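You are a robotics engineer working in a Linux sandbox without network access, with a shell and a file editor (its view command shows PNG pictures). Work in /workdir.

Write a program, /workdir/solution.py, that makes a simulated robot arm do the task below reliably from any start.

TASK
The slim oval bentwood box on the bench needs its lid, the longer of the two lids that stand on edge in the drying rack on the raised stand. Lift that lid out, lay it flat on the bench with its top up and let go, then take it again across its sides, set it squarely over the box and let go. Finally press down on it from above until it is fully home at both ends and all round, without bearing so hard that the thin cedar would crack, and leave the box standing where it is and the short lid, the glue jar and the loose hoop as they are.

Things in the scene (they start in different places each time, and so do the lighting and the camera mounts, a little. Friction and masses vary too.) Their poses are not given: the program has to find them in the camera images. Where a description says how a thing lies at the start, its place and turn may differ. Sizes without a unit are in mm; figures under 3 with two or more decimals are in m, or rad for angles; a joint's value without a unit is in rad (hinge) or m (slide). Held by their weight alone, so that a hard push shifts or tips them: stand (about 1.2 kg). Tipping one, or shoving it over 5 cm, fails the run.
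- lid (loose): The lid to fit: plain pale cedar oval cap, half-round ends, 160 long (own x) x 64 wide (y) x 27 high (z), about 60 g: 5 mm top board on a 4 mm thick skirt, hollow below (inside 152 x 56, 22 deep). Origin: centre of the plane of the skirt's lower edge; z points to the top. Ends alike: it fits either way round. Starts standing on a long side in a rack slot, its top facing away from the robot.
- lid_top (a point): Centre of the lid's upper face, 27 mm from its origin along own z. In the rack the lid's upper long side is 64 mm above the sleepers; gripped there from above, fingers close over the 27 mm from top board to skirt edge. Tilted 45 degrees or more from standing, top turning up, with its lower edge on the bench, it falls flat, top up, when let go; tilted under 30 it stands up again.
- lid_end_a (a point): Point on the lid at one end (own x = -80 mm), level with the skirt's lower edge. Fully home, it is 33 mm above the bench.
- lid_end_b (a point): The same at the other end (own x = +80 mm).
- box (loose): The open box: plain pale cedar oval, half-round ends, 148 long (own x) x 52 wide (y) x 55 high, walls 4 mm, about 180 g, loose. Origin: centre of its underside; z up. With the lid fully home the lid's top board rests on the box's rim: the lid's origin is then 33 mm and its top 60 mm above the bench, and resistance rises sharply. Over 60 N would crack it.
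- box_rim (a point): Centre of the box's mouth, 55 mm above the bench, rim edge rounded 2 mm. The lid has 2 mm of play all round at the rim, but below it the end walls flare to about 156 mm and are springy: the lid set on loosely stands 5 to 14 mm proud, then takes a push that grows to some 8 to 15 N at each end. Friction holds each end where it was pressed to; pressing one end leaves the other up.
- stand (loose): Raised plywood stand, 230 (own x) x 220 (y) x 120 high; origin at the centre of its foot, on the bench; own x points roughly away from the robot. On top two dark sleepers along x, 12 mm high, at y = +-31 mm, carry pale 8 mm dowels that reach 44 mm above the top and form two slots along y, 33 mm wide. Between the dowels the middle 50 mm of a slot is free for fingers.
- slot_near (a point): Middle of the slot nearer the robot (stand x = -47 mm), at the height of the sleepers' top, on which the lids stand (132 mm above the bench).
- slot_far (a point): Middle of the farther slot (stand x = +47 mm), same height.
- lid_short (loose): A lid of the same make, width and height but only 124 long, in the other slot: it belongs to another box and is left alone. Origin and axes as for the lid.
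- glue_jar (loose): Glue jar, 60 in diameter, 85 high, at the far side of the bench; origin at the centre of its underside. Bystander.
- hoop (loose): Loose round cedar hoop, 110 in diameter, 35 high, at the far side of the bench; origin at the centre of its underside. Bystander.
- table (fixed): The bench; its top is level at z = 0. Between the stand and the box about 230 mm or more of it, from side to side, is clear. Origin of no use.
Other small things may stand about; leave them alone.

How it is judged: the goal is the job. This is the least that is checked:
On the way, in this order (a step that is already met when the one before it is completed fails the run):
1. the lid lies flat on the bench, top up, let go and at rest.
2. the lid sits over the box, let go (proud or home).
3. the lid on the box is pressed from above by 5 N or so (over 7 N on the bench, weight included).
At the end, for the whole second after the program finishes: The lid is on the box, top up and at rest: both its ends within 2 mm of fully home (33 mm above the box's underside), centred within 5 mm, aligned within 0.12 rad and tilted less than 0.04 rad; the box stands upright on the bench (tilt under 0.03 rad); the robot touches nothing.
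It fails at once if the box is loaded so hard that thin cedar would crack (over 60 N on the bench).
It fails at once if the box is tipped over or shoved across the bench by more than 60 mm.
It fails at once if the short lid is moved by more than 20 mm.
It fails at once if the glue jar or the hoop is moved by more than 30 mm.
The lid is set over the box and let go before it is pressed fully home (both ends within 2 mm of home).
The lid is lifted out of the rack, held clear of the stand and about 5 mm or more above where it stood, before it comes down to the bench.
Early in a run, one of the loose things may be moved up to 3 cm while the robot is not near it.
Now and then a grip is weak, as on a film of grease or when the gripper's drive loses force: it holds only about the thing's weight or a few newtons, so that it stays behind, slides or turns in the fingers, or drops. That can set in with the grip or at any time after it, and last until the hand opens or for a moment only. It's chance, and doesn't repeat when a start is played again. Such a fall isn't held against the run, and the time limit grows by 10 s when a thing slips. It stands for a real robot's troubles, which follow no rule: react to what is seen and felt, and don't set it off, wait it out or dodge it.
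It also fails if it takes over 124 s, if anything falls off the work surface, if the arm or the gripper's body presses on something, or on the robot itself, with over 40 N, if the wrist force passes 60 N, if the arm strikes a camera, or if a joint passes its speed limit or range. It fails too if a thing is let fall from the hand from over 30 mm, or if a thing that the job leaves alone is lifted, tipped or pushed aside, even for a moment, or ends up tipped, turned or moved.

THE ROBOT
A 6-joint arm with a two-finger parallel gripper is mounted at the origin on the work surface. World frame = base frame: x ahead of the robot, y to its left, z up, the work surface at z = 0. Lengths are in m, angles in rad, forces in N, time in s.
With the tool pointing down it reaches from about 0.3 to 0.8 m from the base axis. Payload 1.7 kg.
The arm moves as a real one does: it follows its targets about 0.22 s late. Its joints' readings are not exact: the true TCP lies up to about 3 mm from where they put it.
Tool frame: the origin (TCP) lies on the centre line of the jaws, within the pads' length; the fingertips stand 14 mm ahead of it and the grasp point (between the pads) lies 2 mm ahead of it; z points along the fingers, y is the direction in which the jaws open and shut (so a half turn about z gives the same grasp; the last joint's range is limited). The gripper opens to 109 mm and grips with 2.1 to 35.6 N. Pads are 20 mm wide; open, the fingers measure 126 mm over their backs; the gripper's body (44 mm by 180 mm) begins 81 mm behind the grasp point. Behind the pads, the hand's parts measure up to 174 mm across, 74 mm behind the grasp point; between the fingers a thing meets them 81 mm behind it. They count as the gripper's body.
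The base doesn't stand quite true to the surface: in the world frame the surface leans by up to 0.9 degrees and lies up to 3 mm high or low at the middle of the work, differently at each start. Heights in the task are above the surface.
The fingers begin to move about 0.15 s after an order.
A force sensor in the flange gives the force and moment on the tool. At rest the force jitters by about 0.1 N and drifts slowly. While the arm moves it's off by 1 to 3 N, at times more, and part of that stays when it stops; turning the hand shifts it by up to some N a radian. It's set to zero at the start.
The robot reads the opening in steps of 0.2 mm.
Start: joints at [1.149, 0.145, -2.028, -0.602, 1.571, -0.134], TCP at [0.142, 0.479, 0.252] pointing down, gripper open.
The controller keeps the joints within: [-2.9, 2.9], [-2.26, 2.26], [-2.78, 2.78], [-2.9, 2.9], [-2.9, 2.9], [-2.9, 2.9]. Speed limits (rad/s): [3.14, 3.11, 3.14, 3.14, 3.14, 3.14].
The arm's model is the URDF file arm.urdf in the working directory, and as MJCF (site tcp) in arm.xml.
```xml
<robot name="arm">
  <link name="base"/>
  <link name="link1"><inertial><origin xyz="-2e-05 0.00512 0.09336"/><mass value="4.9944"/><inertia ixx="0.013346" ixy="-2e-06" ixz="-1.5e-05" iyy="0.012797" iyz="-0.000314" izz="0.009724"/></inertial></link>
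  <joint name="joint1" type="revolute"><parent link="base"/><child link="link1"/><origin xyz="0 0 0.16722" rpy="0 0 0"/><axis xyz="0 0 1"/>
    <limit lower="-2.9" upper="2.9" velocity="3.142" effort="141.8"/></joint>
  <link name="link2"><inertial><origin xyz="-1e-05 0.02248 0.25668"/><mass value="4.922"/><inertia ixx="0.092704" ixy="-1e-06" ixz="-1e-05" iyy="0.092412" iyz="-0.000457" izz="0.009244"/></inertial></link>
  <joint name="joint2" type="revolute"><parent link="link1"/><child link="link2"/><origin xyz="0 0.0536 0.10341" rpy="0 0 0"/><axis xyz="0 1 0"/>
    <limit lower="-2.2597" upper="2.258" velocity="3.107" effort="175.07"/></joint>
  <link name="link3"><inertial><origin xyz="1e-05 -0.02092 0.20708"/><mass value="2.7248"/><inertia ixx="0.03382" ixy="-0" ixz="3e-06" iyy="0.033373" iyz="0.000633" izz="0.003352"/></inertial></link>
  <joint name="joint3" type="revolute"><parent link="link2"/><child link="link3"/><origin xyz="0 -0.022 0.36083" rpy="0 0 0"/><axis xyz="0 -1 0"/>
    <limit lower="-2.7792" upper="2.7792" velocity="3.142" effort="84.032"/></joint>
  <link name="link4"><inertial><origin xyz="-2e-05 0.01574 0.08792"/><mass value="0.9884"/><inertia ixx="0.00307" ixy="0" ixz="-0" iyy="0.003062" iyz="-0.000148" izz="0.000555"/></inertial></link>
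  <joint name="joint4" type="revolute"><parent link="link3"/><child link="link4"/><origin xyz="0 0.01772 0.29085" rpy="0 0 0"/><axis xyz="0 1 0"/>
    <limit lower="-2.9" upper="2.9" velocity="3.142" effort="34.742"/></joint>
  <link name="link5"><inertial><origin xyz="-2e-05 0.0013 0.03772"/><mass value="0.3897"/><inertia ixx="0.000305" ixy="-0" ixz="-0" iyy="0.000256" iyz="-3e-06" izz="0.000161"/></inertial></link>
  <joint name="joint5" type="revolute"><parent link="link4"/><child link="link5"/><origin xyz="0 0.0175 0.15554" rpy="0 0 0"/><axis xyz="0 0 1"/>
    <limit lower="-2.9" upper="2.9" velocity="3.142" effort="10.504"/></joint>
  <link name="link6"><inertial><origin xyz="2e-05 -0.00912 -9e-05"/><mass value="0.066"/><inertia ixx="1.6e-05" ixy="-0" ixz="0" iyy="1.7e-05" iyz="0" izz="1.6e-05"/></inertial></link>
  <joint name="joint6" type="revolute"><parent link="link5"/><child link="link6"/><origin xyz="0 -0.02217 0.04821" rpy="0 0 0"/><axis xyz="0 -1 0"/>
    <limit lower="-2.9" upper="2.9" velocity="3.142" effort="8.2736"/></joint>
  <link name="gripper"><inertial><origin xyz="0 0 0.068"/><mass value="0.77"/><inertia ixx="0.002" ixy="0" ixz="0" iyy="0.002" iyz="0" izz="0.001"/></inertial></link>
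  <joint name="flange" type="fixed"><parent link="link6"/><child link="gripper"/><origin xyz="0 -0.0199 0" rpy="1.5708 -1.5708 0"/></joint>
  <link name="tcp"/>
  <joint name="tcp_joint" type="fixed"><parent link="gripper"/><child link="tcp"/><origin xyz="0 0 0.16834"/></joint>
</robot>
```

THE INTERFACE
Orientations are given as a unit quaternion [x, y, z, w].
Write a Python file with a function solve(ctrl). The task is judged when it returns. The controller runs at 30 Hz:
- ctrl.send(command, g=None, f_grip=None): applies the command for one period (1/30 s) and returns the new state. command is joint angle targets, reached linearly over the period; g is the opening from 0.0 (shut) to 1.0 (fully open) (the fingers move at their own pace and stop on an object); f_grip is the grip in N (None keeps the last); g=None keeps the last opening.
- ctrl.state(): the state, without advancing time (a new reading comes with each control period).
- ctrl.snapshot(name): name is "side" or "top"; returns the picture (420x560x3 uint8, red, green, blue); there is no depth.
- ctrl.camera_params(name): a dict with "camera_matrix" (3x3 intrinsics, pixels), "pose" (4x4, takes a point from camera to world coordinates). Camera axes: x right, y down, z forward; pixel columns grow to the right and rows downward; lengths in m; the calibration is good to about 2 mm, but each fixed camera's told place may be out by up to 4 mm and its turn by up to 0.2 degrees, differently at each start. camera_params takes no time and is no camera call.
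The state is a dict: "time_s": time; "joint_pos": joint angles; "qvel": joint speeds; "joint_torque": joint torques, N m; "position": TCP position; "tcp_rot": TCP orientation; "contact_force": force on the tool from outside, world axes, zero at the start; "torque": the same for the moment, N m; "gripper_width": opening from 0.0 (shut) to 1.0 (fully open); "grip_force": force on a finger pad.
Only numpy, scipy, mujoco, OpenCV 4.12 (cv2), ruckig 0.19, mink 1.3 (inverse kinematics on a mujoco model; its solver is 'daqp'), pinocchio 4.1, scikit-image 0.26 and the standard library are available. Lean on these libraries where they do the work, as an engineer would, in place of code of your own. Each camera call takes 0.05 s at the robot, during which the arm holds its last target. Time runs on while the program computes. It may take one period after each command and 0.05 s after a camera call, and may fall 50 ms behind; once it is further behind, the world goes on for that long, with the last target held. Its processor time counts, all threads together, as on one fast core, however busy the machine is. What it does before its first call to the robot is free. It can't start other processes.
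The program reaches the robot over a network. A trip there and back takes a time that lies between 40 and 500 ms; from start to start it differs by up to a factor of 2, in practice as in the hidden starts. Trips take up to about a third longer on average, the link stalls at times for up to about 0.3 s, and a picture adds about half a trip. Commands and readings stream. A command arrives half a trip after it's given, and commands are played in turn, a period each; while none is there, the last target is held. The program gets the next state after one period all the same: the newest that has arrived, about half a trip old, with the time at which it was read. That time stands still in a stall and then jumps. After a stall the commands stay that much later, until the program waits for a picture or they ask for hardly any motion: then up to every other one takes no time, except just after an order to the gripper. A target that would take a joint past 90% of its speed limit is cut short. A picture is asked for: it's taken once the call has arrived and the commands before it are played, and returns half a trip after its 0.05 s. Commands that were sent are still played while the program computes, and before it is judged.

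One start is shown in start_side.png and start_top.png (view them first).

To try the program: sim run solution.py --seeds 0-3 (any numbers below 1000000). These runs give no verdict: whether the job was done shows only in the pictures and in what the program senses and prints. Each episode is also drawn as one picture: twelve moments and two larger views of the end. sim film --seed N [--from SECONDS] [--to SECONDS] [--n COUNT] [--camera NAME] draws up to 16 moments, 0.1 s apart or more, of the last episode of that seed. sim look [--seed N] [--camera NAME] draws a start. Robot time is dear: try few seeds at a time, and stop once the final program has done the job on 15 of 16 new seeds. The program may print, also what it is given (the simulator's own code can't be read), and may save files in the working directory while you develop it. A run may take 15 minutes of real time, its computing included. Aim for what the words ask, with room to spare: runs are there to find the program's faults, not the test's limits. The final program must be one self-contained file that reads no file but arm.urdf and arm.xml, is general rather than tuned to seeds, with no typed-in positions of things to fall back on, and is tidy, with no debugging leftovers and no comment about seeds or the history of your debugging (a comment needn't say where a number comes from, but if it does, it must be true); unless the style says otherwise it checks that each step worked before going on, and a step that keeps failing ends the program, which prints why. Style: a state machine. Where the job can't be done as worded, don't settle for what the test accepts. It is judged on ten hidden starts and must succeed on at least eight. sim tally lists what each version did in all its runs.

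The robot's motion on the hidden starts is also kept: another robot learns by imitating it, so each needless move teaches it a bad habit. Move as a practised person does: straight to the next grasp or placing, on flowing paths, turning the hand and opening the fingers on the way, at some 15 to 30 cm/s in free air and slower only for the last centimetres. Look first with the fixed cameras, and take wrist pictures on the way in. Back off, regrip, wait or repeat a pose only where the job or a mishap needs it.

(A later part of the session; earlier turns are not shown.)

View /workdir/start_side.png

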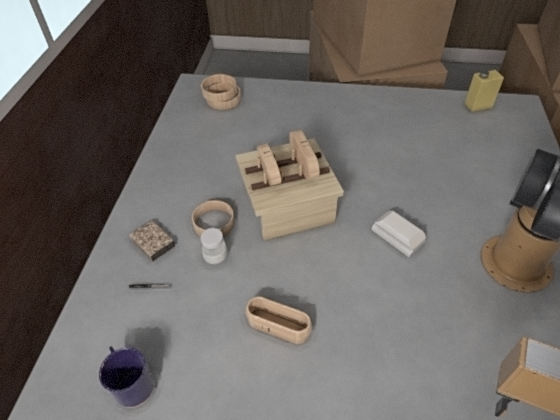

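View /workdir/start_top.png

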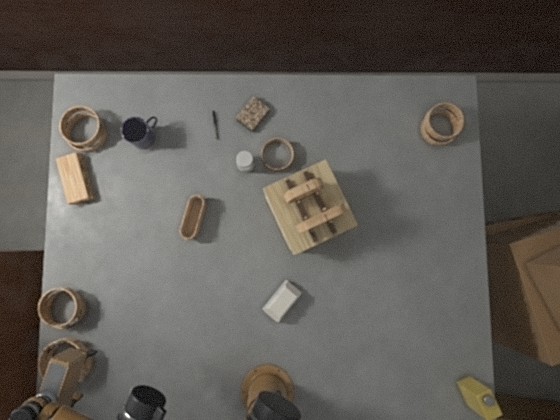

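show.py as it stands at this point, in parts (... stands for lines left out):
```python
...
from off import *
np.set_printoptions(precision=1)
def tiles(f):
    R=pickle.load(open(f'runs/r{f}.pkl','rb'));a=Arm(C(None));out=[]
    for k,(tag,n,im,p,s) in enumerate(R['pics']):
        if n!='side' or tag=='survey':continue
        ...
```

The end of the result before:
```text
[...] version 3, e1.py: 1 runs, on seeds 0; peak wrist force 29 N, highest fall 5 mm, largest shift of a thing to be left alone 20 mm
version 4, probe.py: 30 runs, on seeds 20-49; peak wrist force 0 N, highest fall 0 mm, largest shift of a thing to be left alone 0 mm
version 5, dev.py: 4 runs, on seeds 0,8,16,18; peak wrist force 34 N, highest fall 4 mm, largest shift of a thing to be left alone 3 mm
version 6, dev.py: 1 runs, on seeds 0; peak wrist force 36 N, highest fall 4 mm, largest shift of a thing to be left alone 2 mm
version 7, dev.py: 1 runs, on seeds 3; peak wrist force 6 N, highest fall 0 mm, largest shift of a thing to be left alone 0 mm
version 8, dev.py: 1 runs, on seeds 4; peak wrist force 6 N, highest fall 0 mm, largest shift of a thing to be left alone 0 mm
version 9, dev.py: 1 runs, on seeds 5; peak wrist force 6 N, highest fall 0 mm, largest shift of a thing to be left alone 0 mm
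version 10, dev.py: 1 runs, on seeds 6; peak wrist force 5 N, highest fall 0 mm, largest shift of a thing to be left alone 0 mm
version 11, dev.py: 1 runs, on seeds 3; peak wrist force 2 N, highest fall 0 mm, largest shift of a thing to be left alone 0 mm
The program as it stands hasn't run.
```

```bash
cd /workdir; python - <<'E'
s=open('solution.py').read()
def rep(a,b):
    global s
    assert s.count(a)==1,(s.count(a),a); s=s.replace(a,b)
rep('''        if arm.carry(path):
            _, z = arm.feel_down(touch[2] + 0.006, touch[2] + 0.005, touch[2] - 0.012, force=3.5, limit=21, speed=0.012)
        self.facing = arm.pose[3] + self.side * np.pi / 2
        if arm.opening < SHUT:
            return self.retry("the lid slipped on the way to the bench", self.search)
''','''        held = arm.carry(path)
        self.facing = yaw_of(arm.forward(arm.state["joint_pos"])) + self.side * np.pi / 2
        if not held:
            return self.retry("the lid slipped on the way to the bench", self.search)
        _, z = arm.feel_down(touch[2] + 0.006, touch[2] + 0.005, touch[2] - 0.012, force=3.5, limit=21, speed=0.012)
        if arm.opening < SHUT:
            return self.retry("the lid slipped just above the bench", self.search)
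''')
rep('''        if arm.carry(self.route(hover, LID_W, HELD_FLAT)):
            arm.hold(0.3)
            side = arm.look("side")["side"]
        if arm.opening < SHUT:
            return self.retry("the lid slipped on the way to the box", self.search)
''','''        if not arm.carry(self.route(hover, LID_W, HELD_FLAT)):
            return self.retry("the lid slipped on the way to the box", self.search)
        arm.hold(0.3)
        side = arm.look("side")["side"]
        if arm.opening < SHUT:
            return self.retry("the lid slipped above the box", self.search)
''')
rep('''        if arm.carry(self.route(over, LID_W, HELD_FLAT, lift=0.045 if arm.pose[2] < HOVER else 0)):
            _, z = arm.feel_down(over[2] - 0.003, over[2] - 0.006, TIP + 0.003, force=6, limit=21, speed=0.015)
        if arm.opening < SHUT:
            return self.retry("the lid slipped on the way back to the bench", self.search)
''','''        if not arm.carry(self.route(over, LID_W, HELD_FLAT, lift=0.045 if arm.pose[2] < HOVER else 0)):
            return self.retry("the lid slipped on the way back to the bench", self.search)
        _, z = arm.feel_down(over[2] - 0.003, over[2] - 0.006, TIP + 0.003, force=6, limit=21, speed=0.015)
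        if arm.opening < SHUT:
            return self.retry("the lid slipped just above the bench", self.search)
''')
open('solution.py','w').write(s)
E
bash drop.sh 3 1 0.5; bash drop.sh 4 1 0.68; bash drop.sh 5 2 0.6; bash drop.sh 6 1 0.12
```

```text
seed 3: ran (13.12 s, 0.12 s of it while the program computed)
  peaks (forces smoothed over 0.04 s; joint_speed as a share of its limit): {'wrist_N': 4.31, 'joint_speed': 0.53}
  printed:
    9.4 s: the lid slipped on the way to the bench
    Traceback (most recent call last):
      File "/workdir/dev.py", line 1166, in solve
        try: _solve(_R)
             ~~~~~~^^^^
      File "/workdir/dev.py", line 1122, in solve
        Job(ctrl).run()
        ~~~~~~~~~~~~~^^
      File "/workdir/dev.py", line 725, in run
        state = state()
      File "/workdir/dev.py", line 1157, in g
        _R.tag=name; _R.job=self; _out.append(f"{self.arm.state['time_s']:.1f} {name}"); return f(self)
                                                                                                ~^^^^^^
      File "/workdir/dev.py", line 1054, in search
        state = self.resume(arm.look())
    TypeError: _wrap.<locals>.g() takes 1 positional argument but 2 were given
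    0.0 survey
    0.6 reach_rack
    5.3 take_on_edge
    6.8 lay_flat
    9.4 search
seed 3 drawn, picture: /workdir/pics/film_64_3.png
seed 4: ran (13.58 s, 0.14 s of it while the program computed)
  peaks (forces smoothed over 0.04 s; joint_speed as a share of its limit): {'wrist_N': 4.81, 'joint_speed': 0.52}
  printed:
    9.8 s: the lid slipped on the way to the bench
    Traceback (most recent call last):
      File "/workdir/dev.py", line 1166, in solve
        try: _solve(_R)
             ~~~~~~^^^^
      File "/workdir/dev.py", line 1122, in solve
        Job(ctrl).run()
        ~~~~~~~~~~~~~^^
      File "/workdir/dev.py", line 725, in run
        state = state()
      File "/workdir/dev.py", line 1157, in g
        _R.tag=name; _R.job=self; _out.append(f"{self.arm.state['time_s']:.1f} {name}"); return f(self)
                                                                                                ~^^^^^^
      File "/workdir/dev.py", line 1054, in search
        state = self.resume(arm.look())
    TypeError: _wrap.<locals>.g() takes 1 positional argument but 2 were given
    0.0 survey
    0.8 reach_rack
    5.0 take_on_edge
    6.5 lay_flat
    9.8 search
seed 4 drawn, picture: /workdir/pics/film_65_4.png
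seed 5: ran (21.1 s, 0.13 s of it while the program computed)
  peaks (forces smoothed over 0.04 s; joint_speed as a share of its limit): {'wrist_N': 15.96, 'joint_speed': 0.48}
  printed:
    18.5 s: the lid slipped above the box
    Traceback (most recent call last):
      File "/workdir/dev.py", line 1166, in solve
        try: _solve(_R)
             ~~~~~~^^^^
      File "/workdir/dev.py", line 1122, in solve
        Job(ctrl).run()
        ~~~~~~~~~~~~~^^
      File "/workdir/dev.py", line 725, in run
        state = state()
      File "/workdir/dev.py", line 1157, in g
        _R.tag=name; _R.job=self; _out.append(f"{self.arm.state['time_s']:.1f} {name}"); return f(self)
                                                                                                ~^^^^^^
      File "/workdir/dev.py", line 1054, in search
        state = self.resume(arm.look())
    TypeError: _wrap.<locals>.g() takes 1 positional argument but 2 were given
    0.0 survey
    0.8 reach_rack
    5.7 take_on_edge
    7.1 lay_flat
      feel free=54.9 floor=36.9 -> True 52.6 in 1.1s w=[-1.96  0.17  8.38 -1.43  0.1  -0.35]
    13.1 check_flat
      fit lid d=[ -1.9 -10.9   0.   -0.   -0.    2. ] 0.93 113
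    13.9 take_flat
      fit lid d=[ 0.7 -1.6  0.  -0.  -0.  -0.3] 1.00 73
    15.7 line_up
    18.5 search
seed 5 drawn, picture: /workdir/pics/film_66_5.png
seed 6: ran (9.82 s, 0.12 s of it while the program computed)
  peaks (forces smoothed over 0.04 s; joint_speed as a share of its limit): {'wrist_N': 3.42, 'joint_speed': 0.5}
  printed:
    7.5 s: the lid slipped on the way to the bench
    Traceback (most recent call last):
      File "/workdir/dev.py", line 1166, in solve
        try: _solve(_R)
             ~~~~~~^^^^
      File "/workdir/dev.py", line 1122, in solve
        Job(ctrl).run()
        ~~~~~~~~~~~~~^^
      File "/workdir/dev.py", line 725, in run
        state = state()
      File "/workdir/dev.py", line 1157, in g
        _R.tag=name; _R.job=self; _out.append(f"{self.arm.state['time_s']:.1f} {name}"); return f(self)
                                                                                                ~^^^^^^
      File "/workdir/dev.py", line 1054, in search
        state = self.resume(arm.look())
    TypeError: _wrap.<locals>.g() takes 1 positional argument but 2 were given
    0.0 survey
    0.6 reach_rack
    4.3 take_on_edge
    5.9 lay_flat
    7.5 search
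seed 6 drawn, picture: /workdir/pics/film_67_6.png
```

```bash
cd /workdir; python - <<'E'
s=open('solution.py').read()
i=s.index("    def resume(");j=s.index("    def lift_off(")
b=s[i:j];s=s[:i]+s[j:];s=s.replace("    # ---- states\n",b+"    # ---- states\n")
open('solution.py','w').write(s)
E
cat > last.py <<'E'
import sys,pickle,cv2,numpy as np
T=[]
for f in sys.argv[1:]:
    P=pickle.load(open(f'runs/r{f}.pkl','rb'))['pics']
    S=[p for p in P if p[0]=='search'][-2:]
    T.append(np.vstack([cv2.resize(p[2][70:400,120:450],None,fx=1.6,fy=1.6,interpolation=cv2.INTER_CUBIC) for p in S]))
cv2.imwrite('z.png',np.hstack(T)[...,::-1])
E
python last.py 3d 4d 5d 6d; python t6.py | grep search
```

View /workdir/z.png

```text
runs/r3d.pkl search 136 -0.17 (array([ 0.52 , -0.087,  0.   ]), np.float64(0.09)) None 0.08 0.03 boxhollow 0.62 (np.float64(0.4732824427480916), np.int64(62))
runs/r4d.pkl search 136 0.39 (array([ 0.519, -0.007,  0.   ]), np.float64(0.21)) None 0.08 0.03 boxhollow 0.25 (np.float64(0.5405405405405406), np.int64(40))
runs/r5d.pkl search 136 0.31 (array([0.486, 0.104, 0.   ]), np.float64(0.57)) None 0.08 0.03 boxhollow 0.67 (np.float64(0.7415730337078652), np.int64(66))
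runs/r6d.pkl search 125 0.92 None None 0.07 0.02 boxhollow 0.25 (np.float64(0.5465116279069767), np.int64(47))
```

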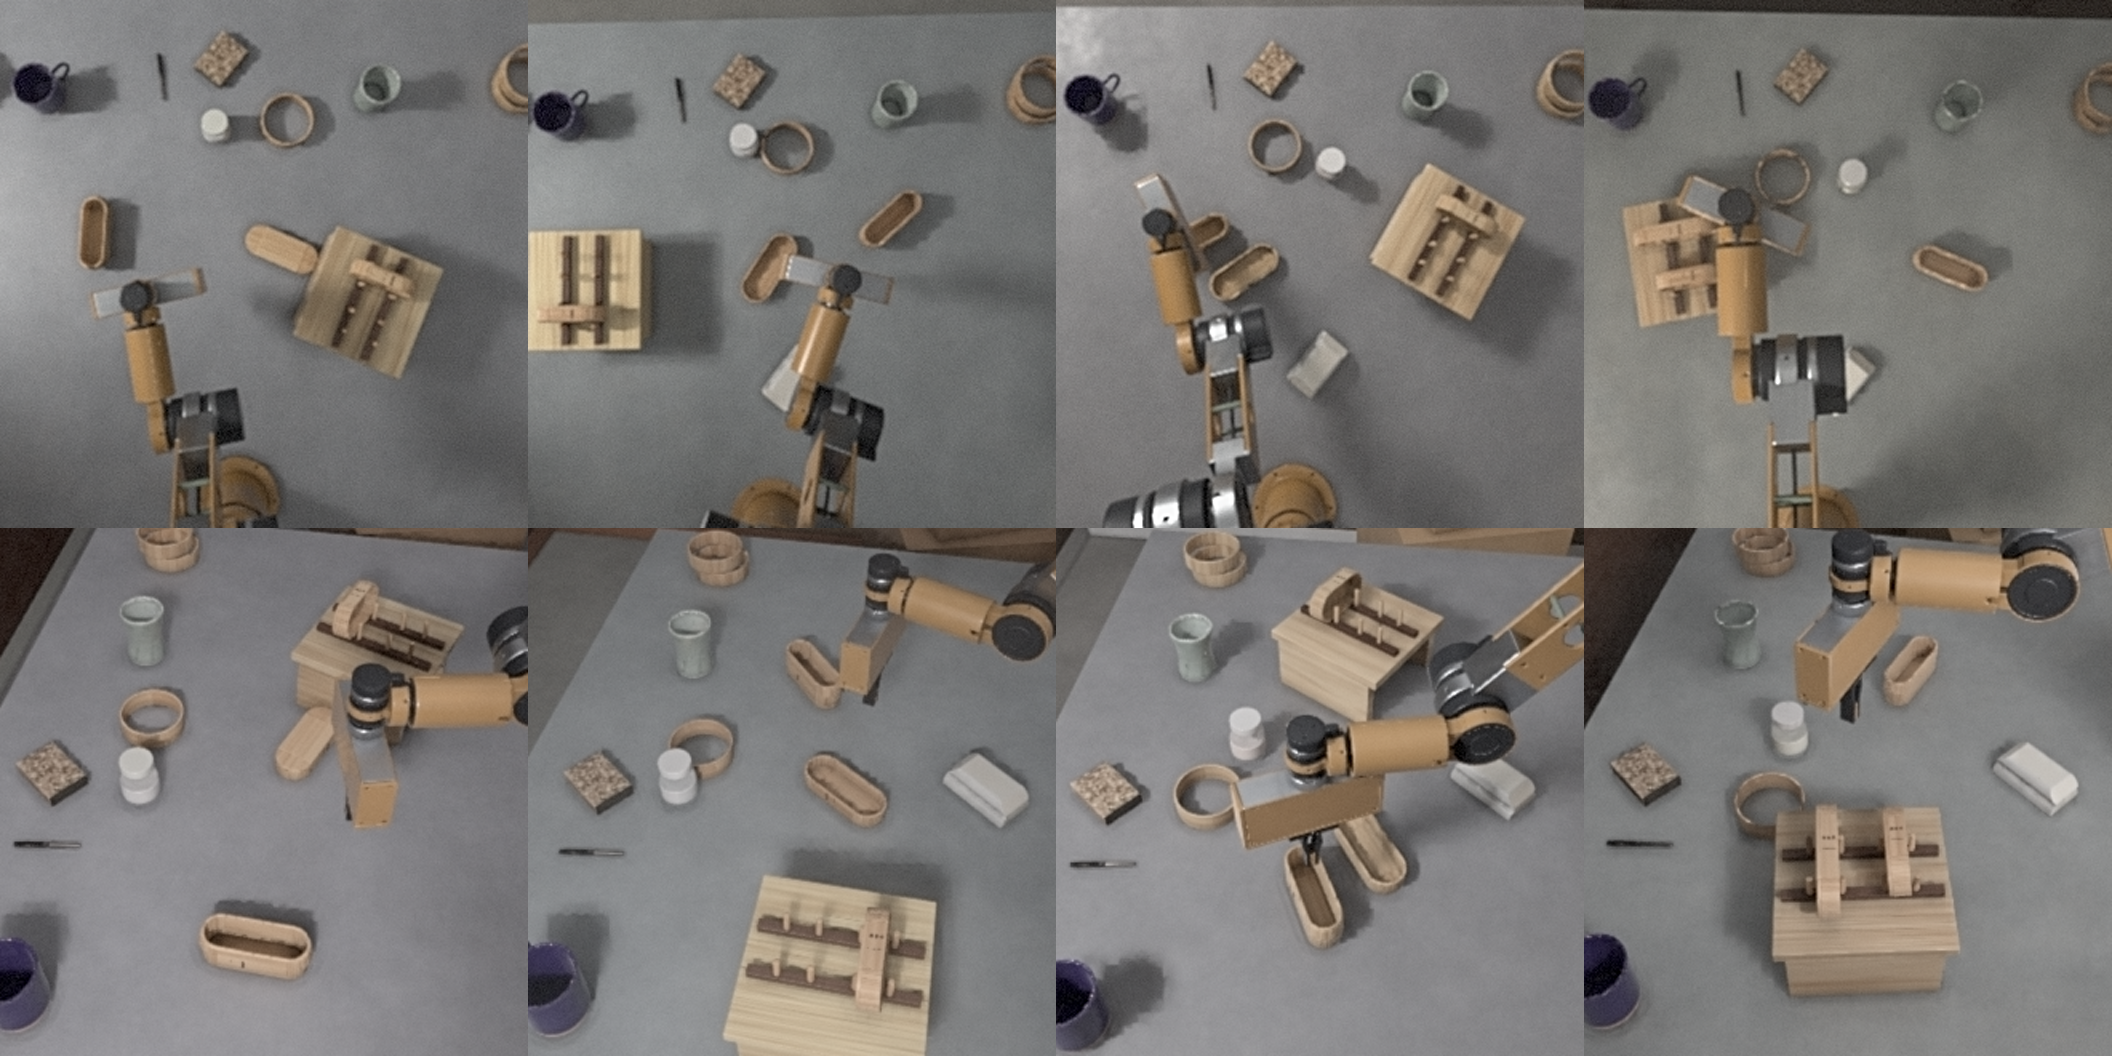

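```bash
cd /workdir; python - <<'E'
s=open('solution.py').read()
def rep(a,b):
    global s
    assert s.count(a)==1,(s.count(a),a); s=s.replace(a,b)
def span(a,b,new):
    global s
    i=s.index(a);j=s.index(b,i); s=s[:i]+new+s[j:]
span("A hand pose is",'"""\nimport',"""A hand pose is [x, y, z, yaw, tilt, pitch]. yaw is the heading of the tool's x axis, which lies
along the lid; from straight down, tilt swings the fingers to the left of it and pitch along it.
""")
rep("UP = np.array([0, 0, 1.0, 0, 0])","UP = np.array([0, 0, 1.0, 0, 0, 0])")
rep("GRIP = 25.0                     # N\n","GRIP, PIVOT_GRIP = 25.0, 12.0   # N; at the lighter grip the bench can swivel the lid in the fingers\n")
rep("LAY_TILT = np.radians(51)\n","END_GRASP = 0.04                # distance from the middle at which a lid is taken by one end\nLAY_TILT, TURN_PITCH = np.radians(51), np.radians(61)\n")
span("def tool_frame","def lattice",'''def hand(xy, z, yaw, tilt=0.0, pitch=0.0):
    return np.array([xy[0], xy[1], z, yaw, tilt, pitch])


def placed(poses, x, y, yaw):
    """Hand poses given about the origin, moved to a spot on the bench."""
    return np.c_[apply(planar(x, y, yaw), poses[:, :3]), poses[:, 3:] + [yaw, 0, 0]]


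def tool_frame(pose):
    yaw, tilt, pitch = pose[3:]
    return frame(pose[:3], rotation([0, 0, yaw]) @ rotation([0, -pitch, 0]) @ rotation([np.pi + tilt, 0, 0]))


''')
rep("HELD_FLAT = LID_COARSE * [1, 1, -1] + [0, 0, FLAT_GRASP]\n","HELD_FLAT = LID_COARSE * [1, 1, -1] + [0, 0, FLAT_GRASP]\n")
span("def hollow_contrast","# ---------------------------------------------------------------- motion","")
rep("HOLLOW = 0.17                   # least hollow_contrast of a lid's open side\n","")
rep("abs(d[4]) / TILT_SPEED","abs(d[4:]).max() / TILT_SPEED")
rep("self.pose = np.r_[T[:3, 3], yaw_of(T), 0]","self.pose = hand(T[:2, 3], T[2, 3], yaw_of(T))")
rep("def fingers(self, opening):","def fingers(self, opening, force=GRIP):")
rep('"f_grip": GRIP}','"f_grip": force}')
rep("            over[4] = start[4] if goal[4] else 0\n","            over[4:] = 0\n")
span("    def __init__(self, ctrl):\n        self.arm = Arm","    def run(",'''    def __init__(self, ctrl):
        self.arm = Arm(ctrl)
        self.rest = self.arm.pose       # a pose that leaves the bench in full view
        self.first = None               # the pictures of the undisturbed bench
        self.stand = self.box = self.clutter = None
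        self.slot = self.shift = None   # the lid's slot (stand x) and its place along it
        self.pattern = None             # how that slot looks with the lid in it
        self.lid = None                 # where the lid is, unless it is held or lost
        self.top_up = None              # whether a flat lid has its top up; None if not known
        self.side = None                # +1 if a lid held on edge faces left of the yaw, else -1
        self.facing = None              # heading of the lid's top when it was last held on edge
        self.plan = None                # spot, hand poses and path for laying the lid down
        self.grasp = None               # hand pose at which the lid was taken from lying flat
        self.reach = 0.0                # from the TCP along the yaw to the middle of a retrieved lid
        self.offset = None              # from the TCP to the held lid, as the side camera sees it
        self.rim = None                 # TCP height at which the held lid's skirt meets the rim
        self.aim = None                 # hand pose that has the lid squarely over the box
        self.jammed = False             # whether the lid on the box has refused to go home
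        self.trouble = ""

''')
span("    def check_grip(","def solve(",'''    def check_grip(self, width, opening, again):
        """None if the lid is held firmly; otherwise let go and return the state that mends it."""
        arm = self.arm
        arm.await_grip()
        gap, force = arm.opening, arm.state["grip_force"]
        if abs(gap - width) < 0.005 and force > 0.7 * PIVOT_GRIP:
            return None
        arm.open(opening)
        if abs(gap - width) < 0.005 and again:
            return self.retry(f"the grip is weak ({force:.1f} N)", again)
        arm.follow(through(arm.pose, arm.pose + 0.06 * UP))
        return self.retry(f"the fingers closed to {1000 * gap:.0f} mm at {force:.1f} N", self.search)

    # ---- planning

    def edge_grasp(self):
        x, y, z = apply(self.lid, np.array([0, 0, LID_H / 2]))
        bearing = np.arctan2(y, x)
        yaw = bearing + wrap(yaw_of(self.lid) + (0 if self.side > 0 else np.pi) - bearing)
        return hand((x, y), z + EDGE_GRASP - LID_W / 2, yaw)

    def flat_grasp(self, reach=0.0):
        """The hand across the lid's sides, with the lid's middle reach ahead of it."""
        yaw = self.arm.nearest_yaw(yaw_of(self.lid), self.lid[:2, 3])
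        return hand(self.lid[:2, 3] - reach * heading(yaw), FLAT_GRASP, yaw)

    def room_for(self, grasp, opening):
        """Clearance of the open hand at a grasp from all but the lid."""
        return self.obstacles(lid=False).along(self.arm, [grasp], np.vstack(hand_solids(opening)))[0]

    def choose_spot(self, moves, opening, held, turns, lift, needs=LID_COARSE):
        """Find a handy clear spot for moves, given about the origin, that leave the lid lying there.

        turns are the yaws allowed, relative to the bearing from the base; needs are the points that
        the lid sweeps. Returns the spot (x, y, yaw), the moves placed there and the path to the first.
        """
        arm, obstacles, box = self.arm, self.obstacles(lid=False), self.box.pose
        xy = GRID[::4, ::4].reshape(-1, 2)
        xy = xy[(abs(np.hypot(*xy.T) - 0.54) < 0.17) & (obstacles.clearance(np.c_[xy, np.zeros(len(xy))]) > 0.05)]
        xy, yaws = np.repeat(xy, len(turns), axis=0), (np.arctan2(xy[:, 1], xy[:, 0])[:, None] + turns).ravel()
        cost = (np.linalg.norm(xy - arm.pose[:2], axis=1) + 1.6 * np.linalg.norm(xy - box[:2, 3], axis=1)
                + 0.06 * abs(yaws - arm.pose[3]) + 0.06 * abs(wrap(yaws - yaw_of(box), np.pi)))
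        eye = self.first["side"].eye
        for z in (STAND_H, SLEEPER_TOP + LID_W):    # keep the lid in the side camera's sight
            ray = np.c_[xy + (eye[:2] - xy) * z / eye[2], np.full(len(xy), z)]
            cost += 3 * np.maximum(0.06 - obstacles.clearance(ray), 0)
        tool, regrip = np.vstack(hand_solids(opening)), np.vstack(hand_solids(FLAT_OPEN))
        u, v, w = np.vstack([needs, apply(tool_frame(FLAT_GRASP * UP), regrip)]
                            + [apply(tool_frame(pose), tool) for pose in moves[1:]]).T
        for batch in np.array_split(np.argsort(cost), max(len(cost) // 1500, 1)):
            (x, y), (c, s) = xy[batch].T[..., None], heading(yaws[batch])[..., None]
            pts = np.stack(np.broadcast_arrays(x + c * u - s * v, y + s * u + c * v, w), axis=-1)
            gap = obstacles.clearance(pts.astype(np.float32)).min(axis=1)
            order = np.argsort(cost[batch] + 10 * np.maximum(0.04 - gap, 0))
            for i in batch[order[gap[order] > MARGIN][:40]]:
                spot = (*xy[i], yaws[i])
                poses = placed(moves, *spot)
                if obstacles.along(arm, poses, tool).min() > MARGIN:
                    path = obstacles.route(arm, poses[0], np.vstack([tool, held]), lift, 0.03)
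                    if path is not None:
                        return spot, poses, path
        raise Failure("there is no clear place on the bench for the lid")

    def plan_lay(self, lift):
        """Plan the hand just above touch-down, at touch-down, drawn back, and upright over the lid."""
        sin, cos = np.sin(LAY_TILT), np.cos(LAY_TILT)
        ahead = EDGE_GRASP * sin - LID_H / 2 * cos - LID_W / 2
        touch = hand((0, -self.side * ahead), EDGE_GRASP * cos + LID_H / 2 * sin, 0, self.side * LAY_TILT)
        back = touch - np.r_[0.03 * tool_frame(touch)[:3, 2], 0, 0, 0]
        moves = np.array([touch + 0.011 * UP, touch, back, (FLAT_GRASP + 0.06) * UP])
        # Fingers tilted away from the base would bring the forearm down to the bench.
        turns = self.side * np.arange(-0.05, 2.6, 0.17)
        return self.choose_spot(moves, EDGE_OPEN, HELD_ON_EDGE, turns, lift)

    # ---- looking for a lost lid

    def in_rack(self, views):
        now = rack_pattern(views, self.stand, self.slot)
        seen = np.isfinite(now + self.pattern)
        return seen.sum() > 50 and np.corrcoef(now[seen], self.pattern[seen])[0, 1] > 0.75

    def on_bench(self, views):
        """The pose of a lid lying flat or standing on edge where there was no wood before, or None."""
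        evidence = np.zeros(GRID.shape[:2], np.float32)
        for name, view in views.items():
            view = view.without(*self.solids(name))
            wood, old = view.wood(), cv2.dilate(np.float32(self.first[name].wood()), np.ones((5, 5)))
            evidence += np.float32(view.plan(wood * (1 - old), 0.02)) - view.plan(~wood, 0.02)
        flat = likeliest_lid(evidence)
        found = []
        for lid in (flat, on_edge(*flat[:2, 3], yaw_of(flat), 0)):
            d, share, matched = track(LID_MODEL, self.as_seen(views, lid))
            if share > 0.7 and matched > 60:
                found.append((share, moved(lid, d)))
        return max(found, key=lambda f: f[0])[1] if found else None

    def on_box(self, views):
        """The pose of a lid lying on the box, squarely or not, or None."""
        bare = [(view.without(self.solids(name)[0]), self.box.poses[name]) for name, view in views.items()]
        if fit(BOX_MODEL, bare)[1] > 0.85:
            return None
        up = frame([0, 0, BOX_H - 0.005])
        d, share, matched = track(LID_MODEL, [(view, T @ up) for view, T in bare], np.arange(-1.5, 1.51, 0.15),
                                  np.diag([0.05, 0.05, 0.004, 0.03, 0.05, 0.5]) ** 2)
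        return moved(self.box.pose @ up, d) if share > 0.4 and matched > 60 else None

    def resume(self, views, may_be_on_box):
        """The state that goes on from wherever the lid is seen, or None."""
        self.stand.update(views)
        if self.grasp is None and self.in_rack(views):
            self.lid = self.racked()
            return self.reach_rack
        self.lid = self.on_bench(views)
        if self.lid is not None:
            self.follow_box(views)
            if self.lid[2, 2] < 0.5:
                return self.reach_standing
            stayed = self.top_up and self.grasp is not None and np.linalg.norm(self.lid[:2, 3] - self.grasp[:2]) < 0.02
            return self.reach_flat if stayed else self.feel_top
        self.lid = self.on_box(views) if may_be_on_box else None
        if self.lid is None:
            return None
        off = np.linalg.inv(self.box.pose) @ self.lid
        if self.top_up and not self.jammed and np.hypot(*off[:2, 3]) < 0.006 and abs(yaw_of(off)) < 0.1:
            self.aim = hand(self.box.pose[:2, 3], PRESSED + 0.04, self.flat_grasp()[3])
            self.approach(self.aim, 0)
            return self.press
        self.top_up, self.jammed = None, False
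        return self.retrieve

    # ---- states of the job itself

    def survey(self):
        views = self.first = self.arm.look()
        self.stand, self.box = find_stand(views), find_box(views)
        if self.stand is None or self.box is None:
            return self.retry("the stand or the box is not to be seen", self.survey)
        ends = {(x, length): slot_evidence(views, self.stand, x, length)
                for x in (-SLOT_X, SLOT_X) for length in (LID_L, SHORT_L)}
        far, near = (ends[x, LID_L][0] + ends[-x, SHORT_L][0] for x in (SLOT_X, -SLOT_X))
        if abs(far - near) < 0.015:
            return self.retry("the long lid cannot be told from the short one", self.survey)
        self.slot = SLOT_X if far > near else -SLOT_X
        self.shift = ends[self.slot, LID_L][1]
        self.pattern = rack_pattern(views, self.stand, self.slot)
        self.lid = self.racked()
        # The lid will be laid with the hand leaning towards the low box, away from the stand.
        self.side = 1 if self.stand.pose[1, 3] > self.box.pose[1, 3] else -1
        self.clutter = np.zeros(GRID.shape[:2], np.uint8)
        self.note_clutter(views["top"])
        return self.reach_rack

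    def reach_rack(self):
        """Go above the racked lid, and see from there whether anything has been moved."""
        self.approach(self.edge_grasp() + 0.042 * UP, EDGE_OPEN)
        self.arm.hold(0.2)
        views = self.arm.look()
        self.stand.update(views)
        self.lid = self.racked()
        self.follow_box(views)
        self.note_clutter(views["top"])
        return self.take_on_edge

    def take_on_edge(self):
        self.arm.descend_and_close(self.edge_grasp())
        self.plan = self.plan_lay(lift=0.085 if self.lid[2, 3] > STAND_H else 0.05)
        return self.check_grip(LID_H, EDGE_OPEN, self.take_on_edge) or self.lay_flat

    def lay_flat(self):
        """Tilt the lid on the way, rest its lower edge on the bench and draw the fingers out."""
        arm, (spot, (_, touch, back, over), path) = self.arm, self.plan
        held = arm.carry(path)
        self.facing = yaw_of(arm.forward(arm.state["joint_pos"])) + self.side * np.pi / 2
        if not held:
            return self.retry("the lid slipped on the way to the bench", self.search)
        _, z = arm.feel_down(touch[2] + 0.006, touch[2] + 0.005, touch[2] - 0.012, force=3.5, limit=21, speed=0.012)
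        if arm.opening < SHUT:
            return self.retry("the lid slipped just above the bench", self.search)
        arm.let_go(EDGE_OPEN, z + 0.001)
        away = through(arm.pose, back + (z - touch[2]) * UP, over)
        arm.follow(away[:len(away) // 2])
        arm.fingers(FLAT_OPEN)
        arm.follow(away[len(away) // 2:])
        self.lid, self.top_up = planar(*spot), True
        return self.check_flat

    def check_flat(self):
        self.arm.hold(0.15)
        views = self.arm.look()
        d, share, matched = track(LID_MODEL, self.as_seen(views, self.lid))
        if share < 0.7 or matched < 30:
            return self.retry("the lid is not lying flat where it was let go", self.search)
        self.lid = moved(self.lid, d)
        self.follow_box(views)
        return self.take_flat if self.top_up else self.feel_top

    def take_flat(self):
        """Take the lid across its sides, and see how it lies in the grip while the fingers close."""
        arm, grasp = self.arm, self.flat_grasp()
        arm.descend_and_close(grasp)
        (side, guess), = self.as_seen(arm.look("side"), planar(*grasp[[0, 1, 3]]))
        mend = self.check_grip(LID_W, FLAT_OPEN, self.take_flat)
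        if mend:
            return mend
        d, _, _ = fit(LID_MODEL, [(side, guess)], np.diag([0.004, 0.005, 1e-5, 1e-5, 1e-5, 0.01]) ** 2)
        self.grasp, self.reach, self.lid = grasp, 0.0, None
        self.offset = moved(guess, d)[:2, 3] - arm.position[:2]
        self.rim = arm.position[2] + self.rise_to_box(grasp[:2]) + BOX_H
        return self.line_up

    def line_up(self):
        """Carry the lid over the box. Both are measured in one view, whose errors then cancel."""
        arm, box = self.arm, self.box.poses["side"][:2, 3]
        yaw = arm.nearest_yaw(yaw_of(self.box.pose), box)
        hover = hand(box - self.offset, self.rim - BOX_H + HOVER, yaw)
        if not arm.carry(self.route(hover, LID_W, HELD_FLAT)):
            return self.retry("the lid slipped on the way to the box", self.search)
        arm.hold(0.3)
        side = arm.look("side")["side"]
        if arm.opening < SHUT:
            return self.retry("the lid slipped above the box", self.search)
        # The lid has followed the hand, but the turn has swung whatever it is off centre in the grip.
        guess = planar(*(arm.position[:2] + self.offset), yaw, HOVER + arm.position[2] - hover[2])
        swing = np.r_[heading(0) - heading(self.grasp[3] - yaw), np.zeros(4)]
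        prior = np.diag([0.0015, 0.0015, 1e-5, 1e-5, 0.005, 0.005]) ** 2 + np.outer(swing, swing) * 0.0035 ** 2
        solids = self.solids("side")
        d, share, _ = fit(LID_MODEL, [(side.without(*solids), guess)], prior,
                          more=[((side.within(solids[2]), guess), (LID, pale_edges))])
        if share < 0.4 or np.linalg.norm(d[:2]) > 0.004 + 0.006 * np.linalg.norm(swing):
            return self.retry("the lid has shifted in the fingers", self.put_back)
        self.aim = hand(arm.position[:2] + box - moved(guess, d)[:2, 3], hover[2], yaw)
        return self.set_on

    def set_on(self):
        """Lower the lid over the rim and let go of it while it is still proud."""
        arm, xy, yaw = self.arm, self.aim[:2], self.aim[3]
        arm.follow(through(arm.pose, hand(xy, arm.pose[2], yaw), hand(xy, self.rim + 0.006, yaw), overlap=0.7))
        _, z = arm.feel_down(self.rim + 0.003, self.rim, self.rim - 0.012, force=10, limit=24, speed=0.02)
        if arm.opening < SHUT:
            return self.retry("the lid slipped over the box", self.search)
        # A caught skirt must move towards where it bears: a side stops it, an end twists it.
        axes = rotation([0, 0, yaw])
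        force, moment = arm.wrench[:3] @ axes, arm.wrench[3:] @ axes
        if z > self.rim - 0.005:
            nudge = [0, 0.0035 * np.sign(moment[0] - (FLANGE + FLAT_GRASP) * force[1]), 0]
        elif abs(moment[1]) > 0.3:
            nudge = [-0.004 * np.sign(moment[1]), 0, 0]
        else:
            arm.let_go(LID_W + 0.014, z - 0.002)
            return self.press
        arm.follow(through(arm.pose, hand(xy, self.rim + 0.014, yaw)))
        self.aim[:3] += axes @ nudge
        return self.retry("the lid caught on the rim", self.set_on)

    def press(self):
        """Press each end in turn with the shut fingertips until it stops giving way."""
        arm, yaw, home, heights = self.arm, self.aim[3], PRESSED + 0.006, []
        for sign in (-1, 1):
            over = hand(self.aim[:2] + sign * PRESS_AT * heading(yaw), home + 0.024, yaw)
            path = through(arm.pose, hand(arm.pose, over[2], yaw), over)
            risen = np.argmax(path[:, 2] > over[2] - 0.002)
            arm.follow(path[:risen])
            arm.fingers(0)
            arm.follow(path[risen:])
            pushed, home = arm.feel_down(home + 0.014, home, home - 0.026, PRESS_FORCE, limit=30, speed=0.02)
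            heights.append(home)
            if not pushed or home > PRESSED + 0.014:
                break
        arm.follow(through(arm.pose, arm.pose + 0.17 * UP))
        if len(heights) < 2 or not pushed or np.ptp(heights) > 0.004:
            self.jammed = len(heights) < 2 or np.ptp(heights) > 0.008
            return self.retry(f"the lid stopped at {np.round(1000 * (np.array(heights) - TIP))} mm", self.search)
        return self.inspect

    def inspect(self):
        self.arm.hold(0.1)
        side = self.arm.look("side")["side"].without(self.solids("side")[0])
        if fit(CLOSED_MODEL, [(side, self.box.poses["side"])])[1] < 0.65:
            return self.retry("the box does not look closed", self.search)
        print(f"{self.arm.state['time_s']:.1f} s: the lid is home")
        return None

    # ---- states that mend a mishap

    def search(self):
        """Look for the lid from where the hand is and, failing that, with the arm out of the way."""
        arm, self.lid = self.arm, None
        arm.follow(through(arm.pose, hand(arm.pose, max(arm.pose[2], 0.14), arm.pose[3])))
        state = self.resume(arm.look(), may_be_on_box=False)
        if state is None:
            arm.follow(self.route(self.rest, arm.opening))
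            state = self.resume(arm.look(), may_be_on_box=True)
        return state or self.retry("the lid is not lying anywhere it can be taken from", self.search)

    def reach_standing(self):
        """Go above a lid that fell on its edge; it is taken to face the way it did in the hand."""
        (x, y, _), yaw = apply(self.lid, np.array([0, 0, LID_H / 2])), yaw_of(self.lid)
        if self.facing is not None and np.sin(self.facing - yaw) < 0:
            yaw += np.pi
        self.lid, self.facing = on_edge(x, y, yaw, 0), None
        if abs(self.edge_grasp()[3] - np.arctan2(y, x)) > 2.5:
            self.side = -self.side
        if self.room_for(self.edge_grasp(), EDGE_OPEN) < 0.003:
            raise Failure("the lid stands where the hand cannot get at it")
        self.approach(self.edge_grasp() + 0.042 * UP, EDGE_OPEN)
        self.sure = False
        return self.take_on_edge

    def feel_top(self):
        """Touch the middle of a fallen lid to tell its top board from its hollow."""
        arm, board = self.arm, LID_H + TIP
        self.approach(self.flat_grasp() + (board + 0.014 - FLAT_GRASP) * UP, 0, drop=0.03)
        _, z = arm.feel_down(board + 0.008, board + 0.005, board - 0.018, force=3.5, limit=21, speed=0.015)
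        self.top_up = z > board - 0.011
        arm.follow(through(arm.pose, hand(arm.pose, board + 0.025, arm.pose[3])))
        return self.reach_flat if self.top_up else self.retrieve

    def reach_flat(self):
        if self.room_for(self.flat_grasp(), FLAT_OPEN) < 0.01:
            return self.retrieve
        self.approach(self.flat_grasp() + 0.04 * UP, FLAT_OPEN, wait=True)
        return self.take_flat

    def retrieve(self):
        """Take a lid that lies cramped, hollow side up or askew on the box, wherever there is room."""
        if self.lid[2, 3] > HOME / 2:
            self.reach, opening = 0.0, FLAT_OPEN
            grasp = hand(self.flat_grasp(), BOX_H + TIP, self.flat_grasp()[3])
        else:
            options = itertools.product((END_GRASP, -END_GRASP), (FLAT_OPEN, LID_W + 0.016))
            room, opening, self.reach = max((min(self.room_for(self.flat_grasp(reach), opening), 0.008), opening, reach)
                                            for reach, opening in options)
            if room <= 0:
                raise Failure("the lid lies where the hand cannot get at it")
            grasp = self.flat_grasp(self.reach)
        self.approach(grasp + 0.045 * UP, opening, wait=True)
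        self.arm.descend_and_close(grasp)
        hollow_up = self.top_up is not None and not self.top_up
        return self.check_grip(LID_W, opening, None) or (self.turn_over if hollow_up else self.put_back)

    def set_down(self, path):
        """Carry the level lid along path, lower it onto the bench and open; False if it slips."""
        arm, self.lid = self.arm, None
        if not arm.carry(path):
            return False
        _, z = arm.feel_down(path[-1, 2] - 0.003, FLAT_GRASP + 0.012, TIP + 0.002, force=4, limit=21, speed=0.015)
        if arm.opening < SHUT:
            return False
        arm.let_go(LID_W + 0.02, z)
        return True

    def put_back(self):
        """Set the lid down at a clear spot, so that it can be taken afresh."""
        arm, down = self.arm, hand((-self.reach, 0), FLAT_GRASP, 0)
        moves = np.array([down + 0.022 * UP, down, (FLAT_GRASP + 0.06) * UP])
        spot, (_, _, over), path = self.choose_spot(moves, FLAT_OPEN, HELD_FLAT + [self.reach, 0, 0],
                                                    np.arange(-2.4, 2.5, 0.3), lift=0.045)
        if not self.set_down(path):
            return self.retry("the lid slipped on the way back to the bench", self.search)
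        arm.fingers(FLAT_OPEN)
        arm.follow(through(arm.pose, hand(arm.pose, over[2], over[3]), over))
        self.lid = planar(*spot)
        return self.check_flat

    def turn_over(self):
        """Turn a lid over endwise: at a clear spot, retake its end with the hand leaning one way,
        swing the hand to lean the other way, and let the bench swivel the far end up level."""
        arm, way = self.arm, np.sign(self.reach)
        moves = np.array([hand((way * x, 0), z, 0, 0, way * lean * TURN_PITCH) for x, z, lean in (
            (-END_GRASP, FLAT_GRASP + 0.022, 0), (-END_GRASP, FLAT_GRASP, 0), (-END_GRASP, FLAT_GRASP, 1),
            (-END_GRASP, 0.15, 1), (-0.065, 0.15, -1), (-0.06, 0.118, -1), (0.015, 0.073, -1),
            (END_GRASP, FLAT_GRASP, 0), (END_GRASP, FLAT_GRASP + 0.06, 0), (0, FLAT_GRASP + 0.06, 0))])
        across = np.arange(1.2, 2.0, 0.12)
        spot, poses, path = self.choose_spot(moves, LID_W + 0.02, HELD_FLAT + [self.reach, 0, 0], np.r_[across, -across],
                                             lift=0.045, needs=np.vstack([LID_COARSE, LID_COARSE - [1.2 * self.reach, 0, 0]]))
        self.top_up = None
        if not self.set_down(path):
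            return self.retry("the lid slipped on the way to be turned over", self.search)
        arm.follow(through(arm.pose, poses[2]))
        arm.hold(0.15)
        arm.fingers(0, PIVOT_GRIP)
        arm.hold(0.3)
        mend = self.check_grip(LID_W, LID_W + 0.02, None)
        if mend:
            return mend
        if not arm.carry(through(arm.pose, *poses[3:8], overlap=0.3)):
            return self.retry("the lid slipped while it was being turned over", self.search)
        arm.hold(0.2)
        arm.let_go(FLAT_OPEN, 0)
        arm.follow(through(arm.pose, *poses[8:]))
        self.lid = planar(*spot)
        return self.check_flat


''')
rep("        self.sure = False\n","")
rep("def obstacles(self):","def obstacles(self, lid=True):")
rep("        if self.lid is not None:\n            pts =","        if lid and self.lid is not None:\n            pts =")
span("    def approach(self","    def between(",'''    def approach(self, goal, opening, drop=0.0, wait=False):
        """Take the empty hand to goal, setting the fingers on the way; wait lets them get there."""
        path = self.route(goal, opening, drop=drop)
        self.arm.fingers(opening)
        self.arm.follow(path)
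        if wait:
            self.arm.hold(max(0.7 - len(path) * DT, 0))

''')
s=s.replace(", wait=True)",")").replace("def approach(self, goal, opening, drop=0.0, wait=False)","def approach(self, goal, opening, drop=0.0)").replace("; wait lets them get there","").replace("        if wait:\n            self.arm.hold(max(0.7","        self.arm.hold(max(0.7")
rep("def route(self, goal, opening, held=None, lift=0.0, drop=0.0):","def route(self, goal, opening, held=None, drop=0.0):")
rep("route(self.arm, goal, load, lift, drop)","route(self.arm, goal, load, drop=drop)")
# a lid that stood on the bench may face either way
rep("        self.lid, self.top_up = planar(*spot), True\n","        self.top_up = True if self.lid[2, 3] > STAND_H else None    # a fallen lid may have faced either way\n        self.lid = planar(*spot)\n")
rep("self.top_up = z > board - 0.011","self.top_up = bool(z > board - 0.011)")
rep('''        hollow_up = self.top_up is not None and not self.top_up
        return self.check_grip(LID_W, opening, None) or (self.turn_over if hollow_up else self.put_back)''','''        return self.check_grip(LID_W, opening, None) or (self.turn_over if self.top_up is False else self.put_back)''')
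i=s.index("    def set_down(");j=s.index("    def put_back(")
b=s[i:j];s=s[:i]+s[j:];s=s.replace("    # ---- planning\n",b+"    # ---- planning\n")
open('solution.py','w').write(s)
d=open('devtail.py').read();open('devtail.py','w').write(d[:d.index('_hc=')])
E
cat > t7.py <<'E'
from t6 import *
# dry-run the recovery plans on the saved drops
class Dry(R):
    def send(s,q,**k):
        s.n+=1
        if 'g' in k: s.g=max(k['g'],s.w/OPENING)
        T=s.arm.forward(q);st=dict(s.cur[4]);st.update(joint_pos=q,position=T[:3,3],gripper_width=s.g,grip_force=25,time_s=s.n/30,contact_force=np.zeros(3),torque=np.zeros(3));s.Q.append(q);return st
for f in('3d','4d','5d'):
    P=pickle.load(open(f'runs/r{f}.pkl','rb'))['pics'];c=Dry(P);j=Job(c);j.survey();c.arm=a=j.arm;c.n=0;c.g=0;c.w=0;c.Q=[]
    c.k=len(P)-2;V=a.look();a.q=a.state['joint_pos'];T=a.forward(a.q);a.pose=hand(T[:2,3],T[2,3],a.q[0]-a.q[5])
    st=j.resume(V,False);print(f,st.__name__,j.lid[:2,3],yaw_of(j.lid),[j.room_for(j.flat_grasp(r),.094) for r in(0,.04,-.04)],j.room_for(j.flat_grasp(),0))
    st=st();c.w=.064
    while st.__name__ not in('check_flat','search'):
        t=time.time();n=st.__name__;st=st();print(' ',n,round(time.time()-t,2),c.n/30,a.pose)
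    print(abs(np.diff(c.Q,axis=0)).max(0)*30,np.min(c.Q,0),np.max(c.Q,0))
E
python t7.py
```

```text
3d feel_top [ 0.52  -0.087] 1.18628081331656 [np.float64(0.038613166914964414), np.float64(0.017751411496425604), np.float64(0.04070304181975469)] 0.038613166914964414
  retrieve 0.01 6.066666666666666 [ 0.505 -0.124  0.023  1.186  0.     0.   ]
  turn_over 0.23 19.633333333333333 [ 0.452  0.104  0.083  2.146  0.    -0.   ]
[0.538 0.812 0.81  1.469 0.905 1.615] [-0.37   0.335 -2.425 -2.259  0.511 -2.729] [ 0.512  1.144 -1.523  0.36   2.197 -0.082]
4d feel_top [ 0.519 -0.007] 2.525969302882429 [np.float64(0.09142394949875232), np.float64(0.06805036372669843), np.float64(0.09160958670604705)] 0.09142394949875232
  retrieve 0.01 5.6 [ 0.487  0.016  0.023 -0.616  0.     0.   ]
  turn_over 0.19 19.033333333333335 [ 0.548 -0.056  0.083 -1.422  0.    -0.   ]
[0.459 0.773 0.717 1.433 0.91  1.256] [-0.517  0.431 -2.283 -1.538  0.507 -0.095] [ 0.187  1.114 -1.438  0.14   2.405  1.65 ]
5d feel_top [0.486 0.104] 2.178358969307856 [np.float64(0.027574878575239308), np.float64(0.0070020113988969275), np.float64(0.024743981658080637)] 0.034730268991501036
  retrieve 0.01 5.666666666666667 [ 0.509  0.071  0.023 -0.963  0.     0.   ]
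  turn_over 0.14 18.766666666666666 [ 0.404  0.104  0.083 -0.948  0.     0.   ]
[0.453 0.943 0.797 1.47  0.91  0.876] [-0.269  0.237 -2.584 -2.49   0.51   0.373] [ 0.571  1.226 -1.67   0.324  2.152  1.466]
```

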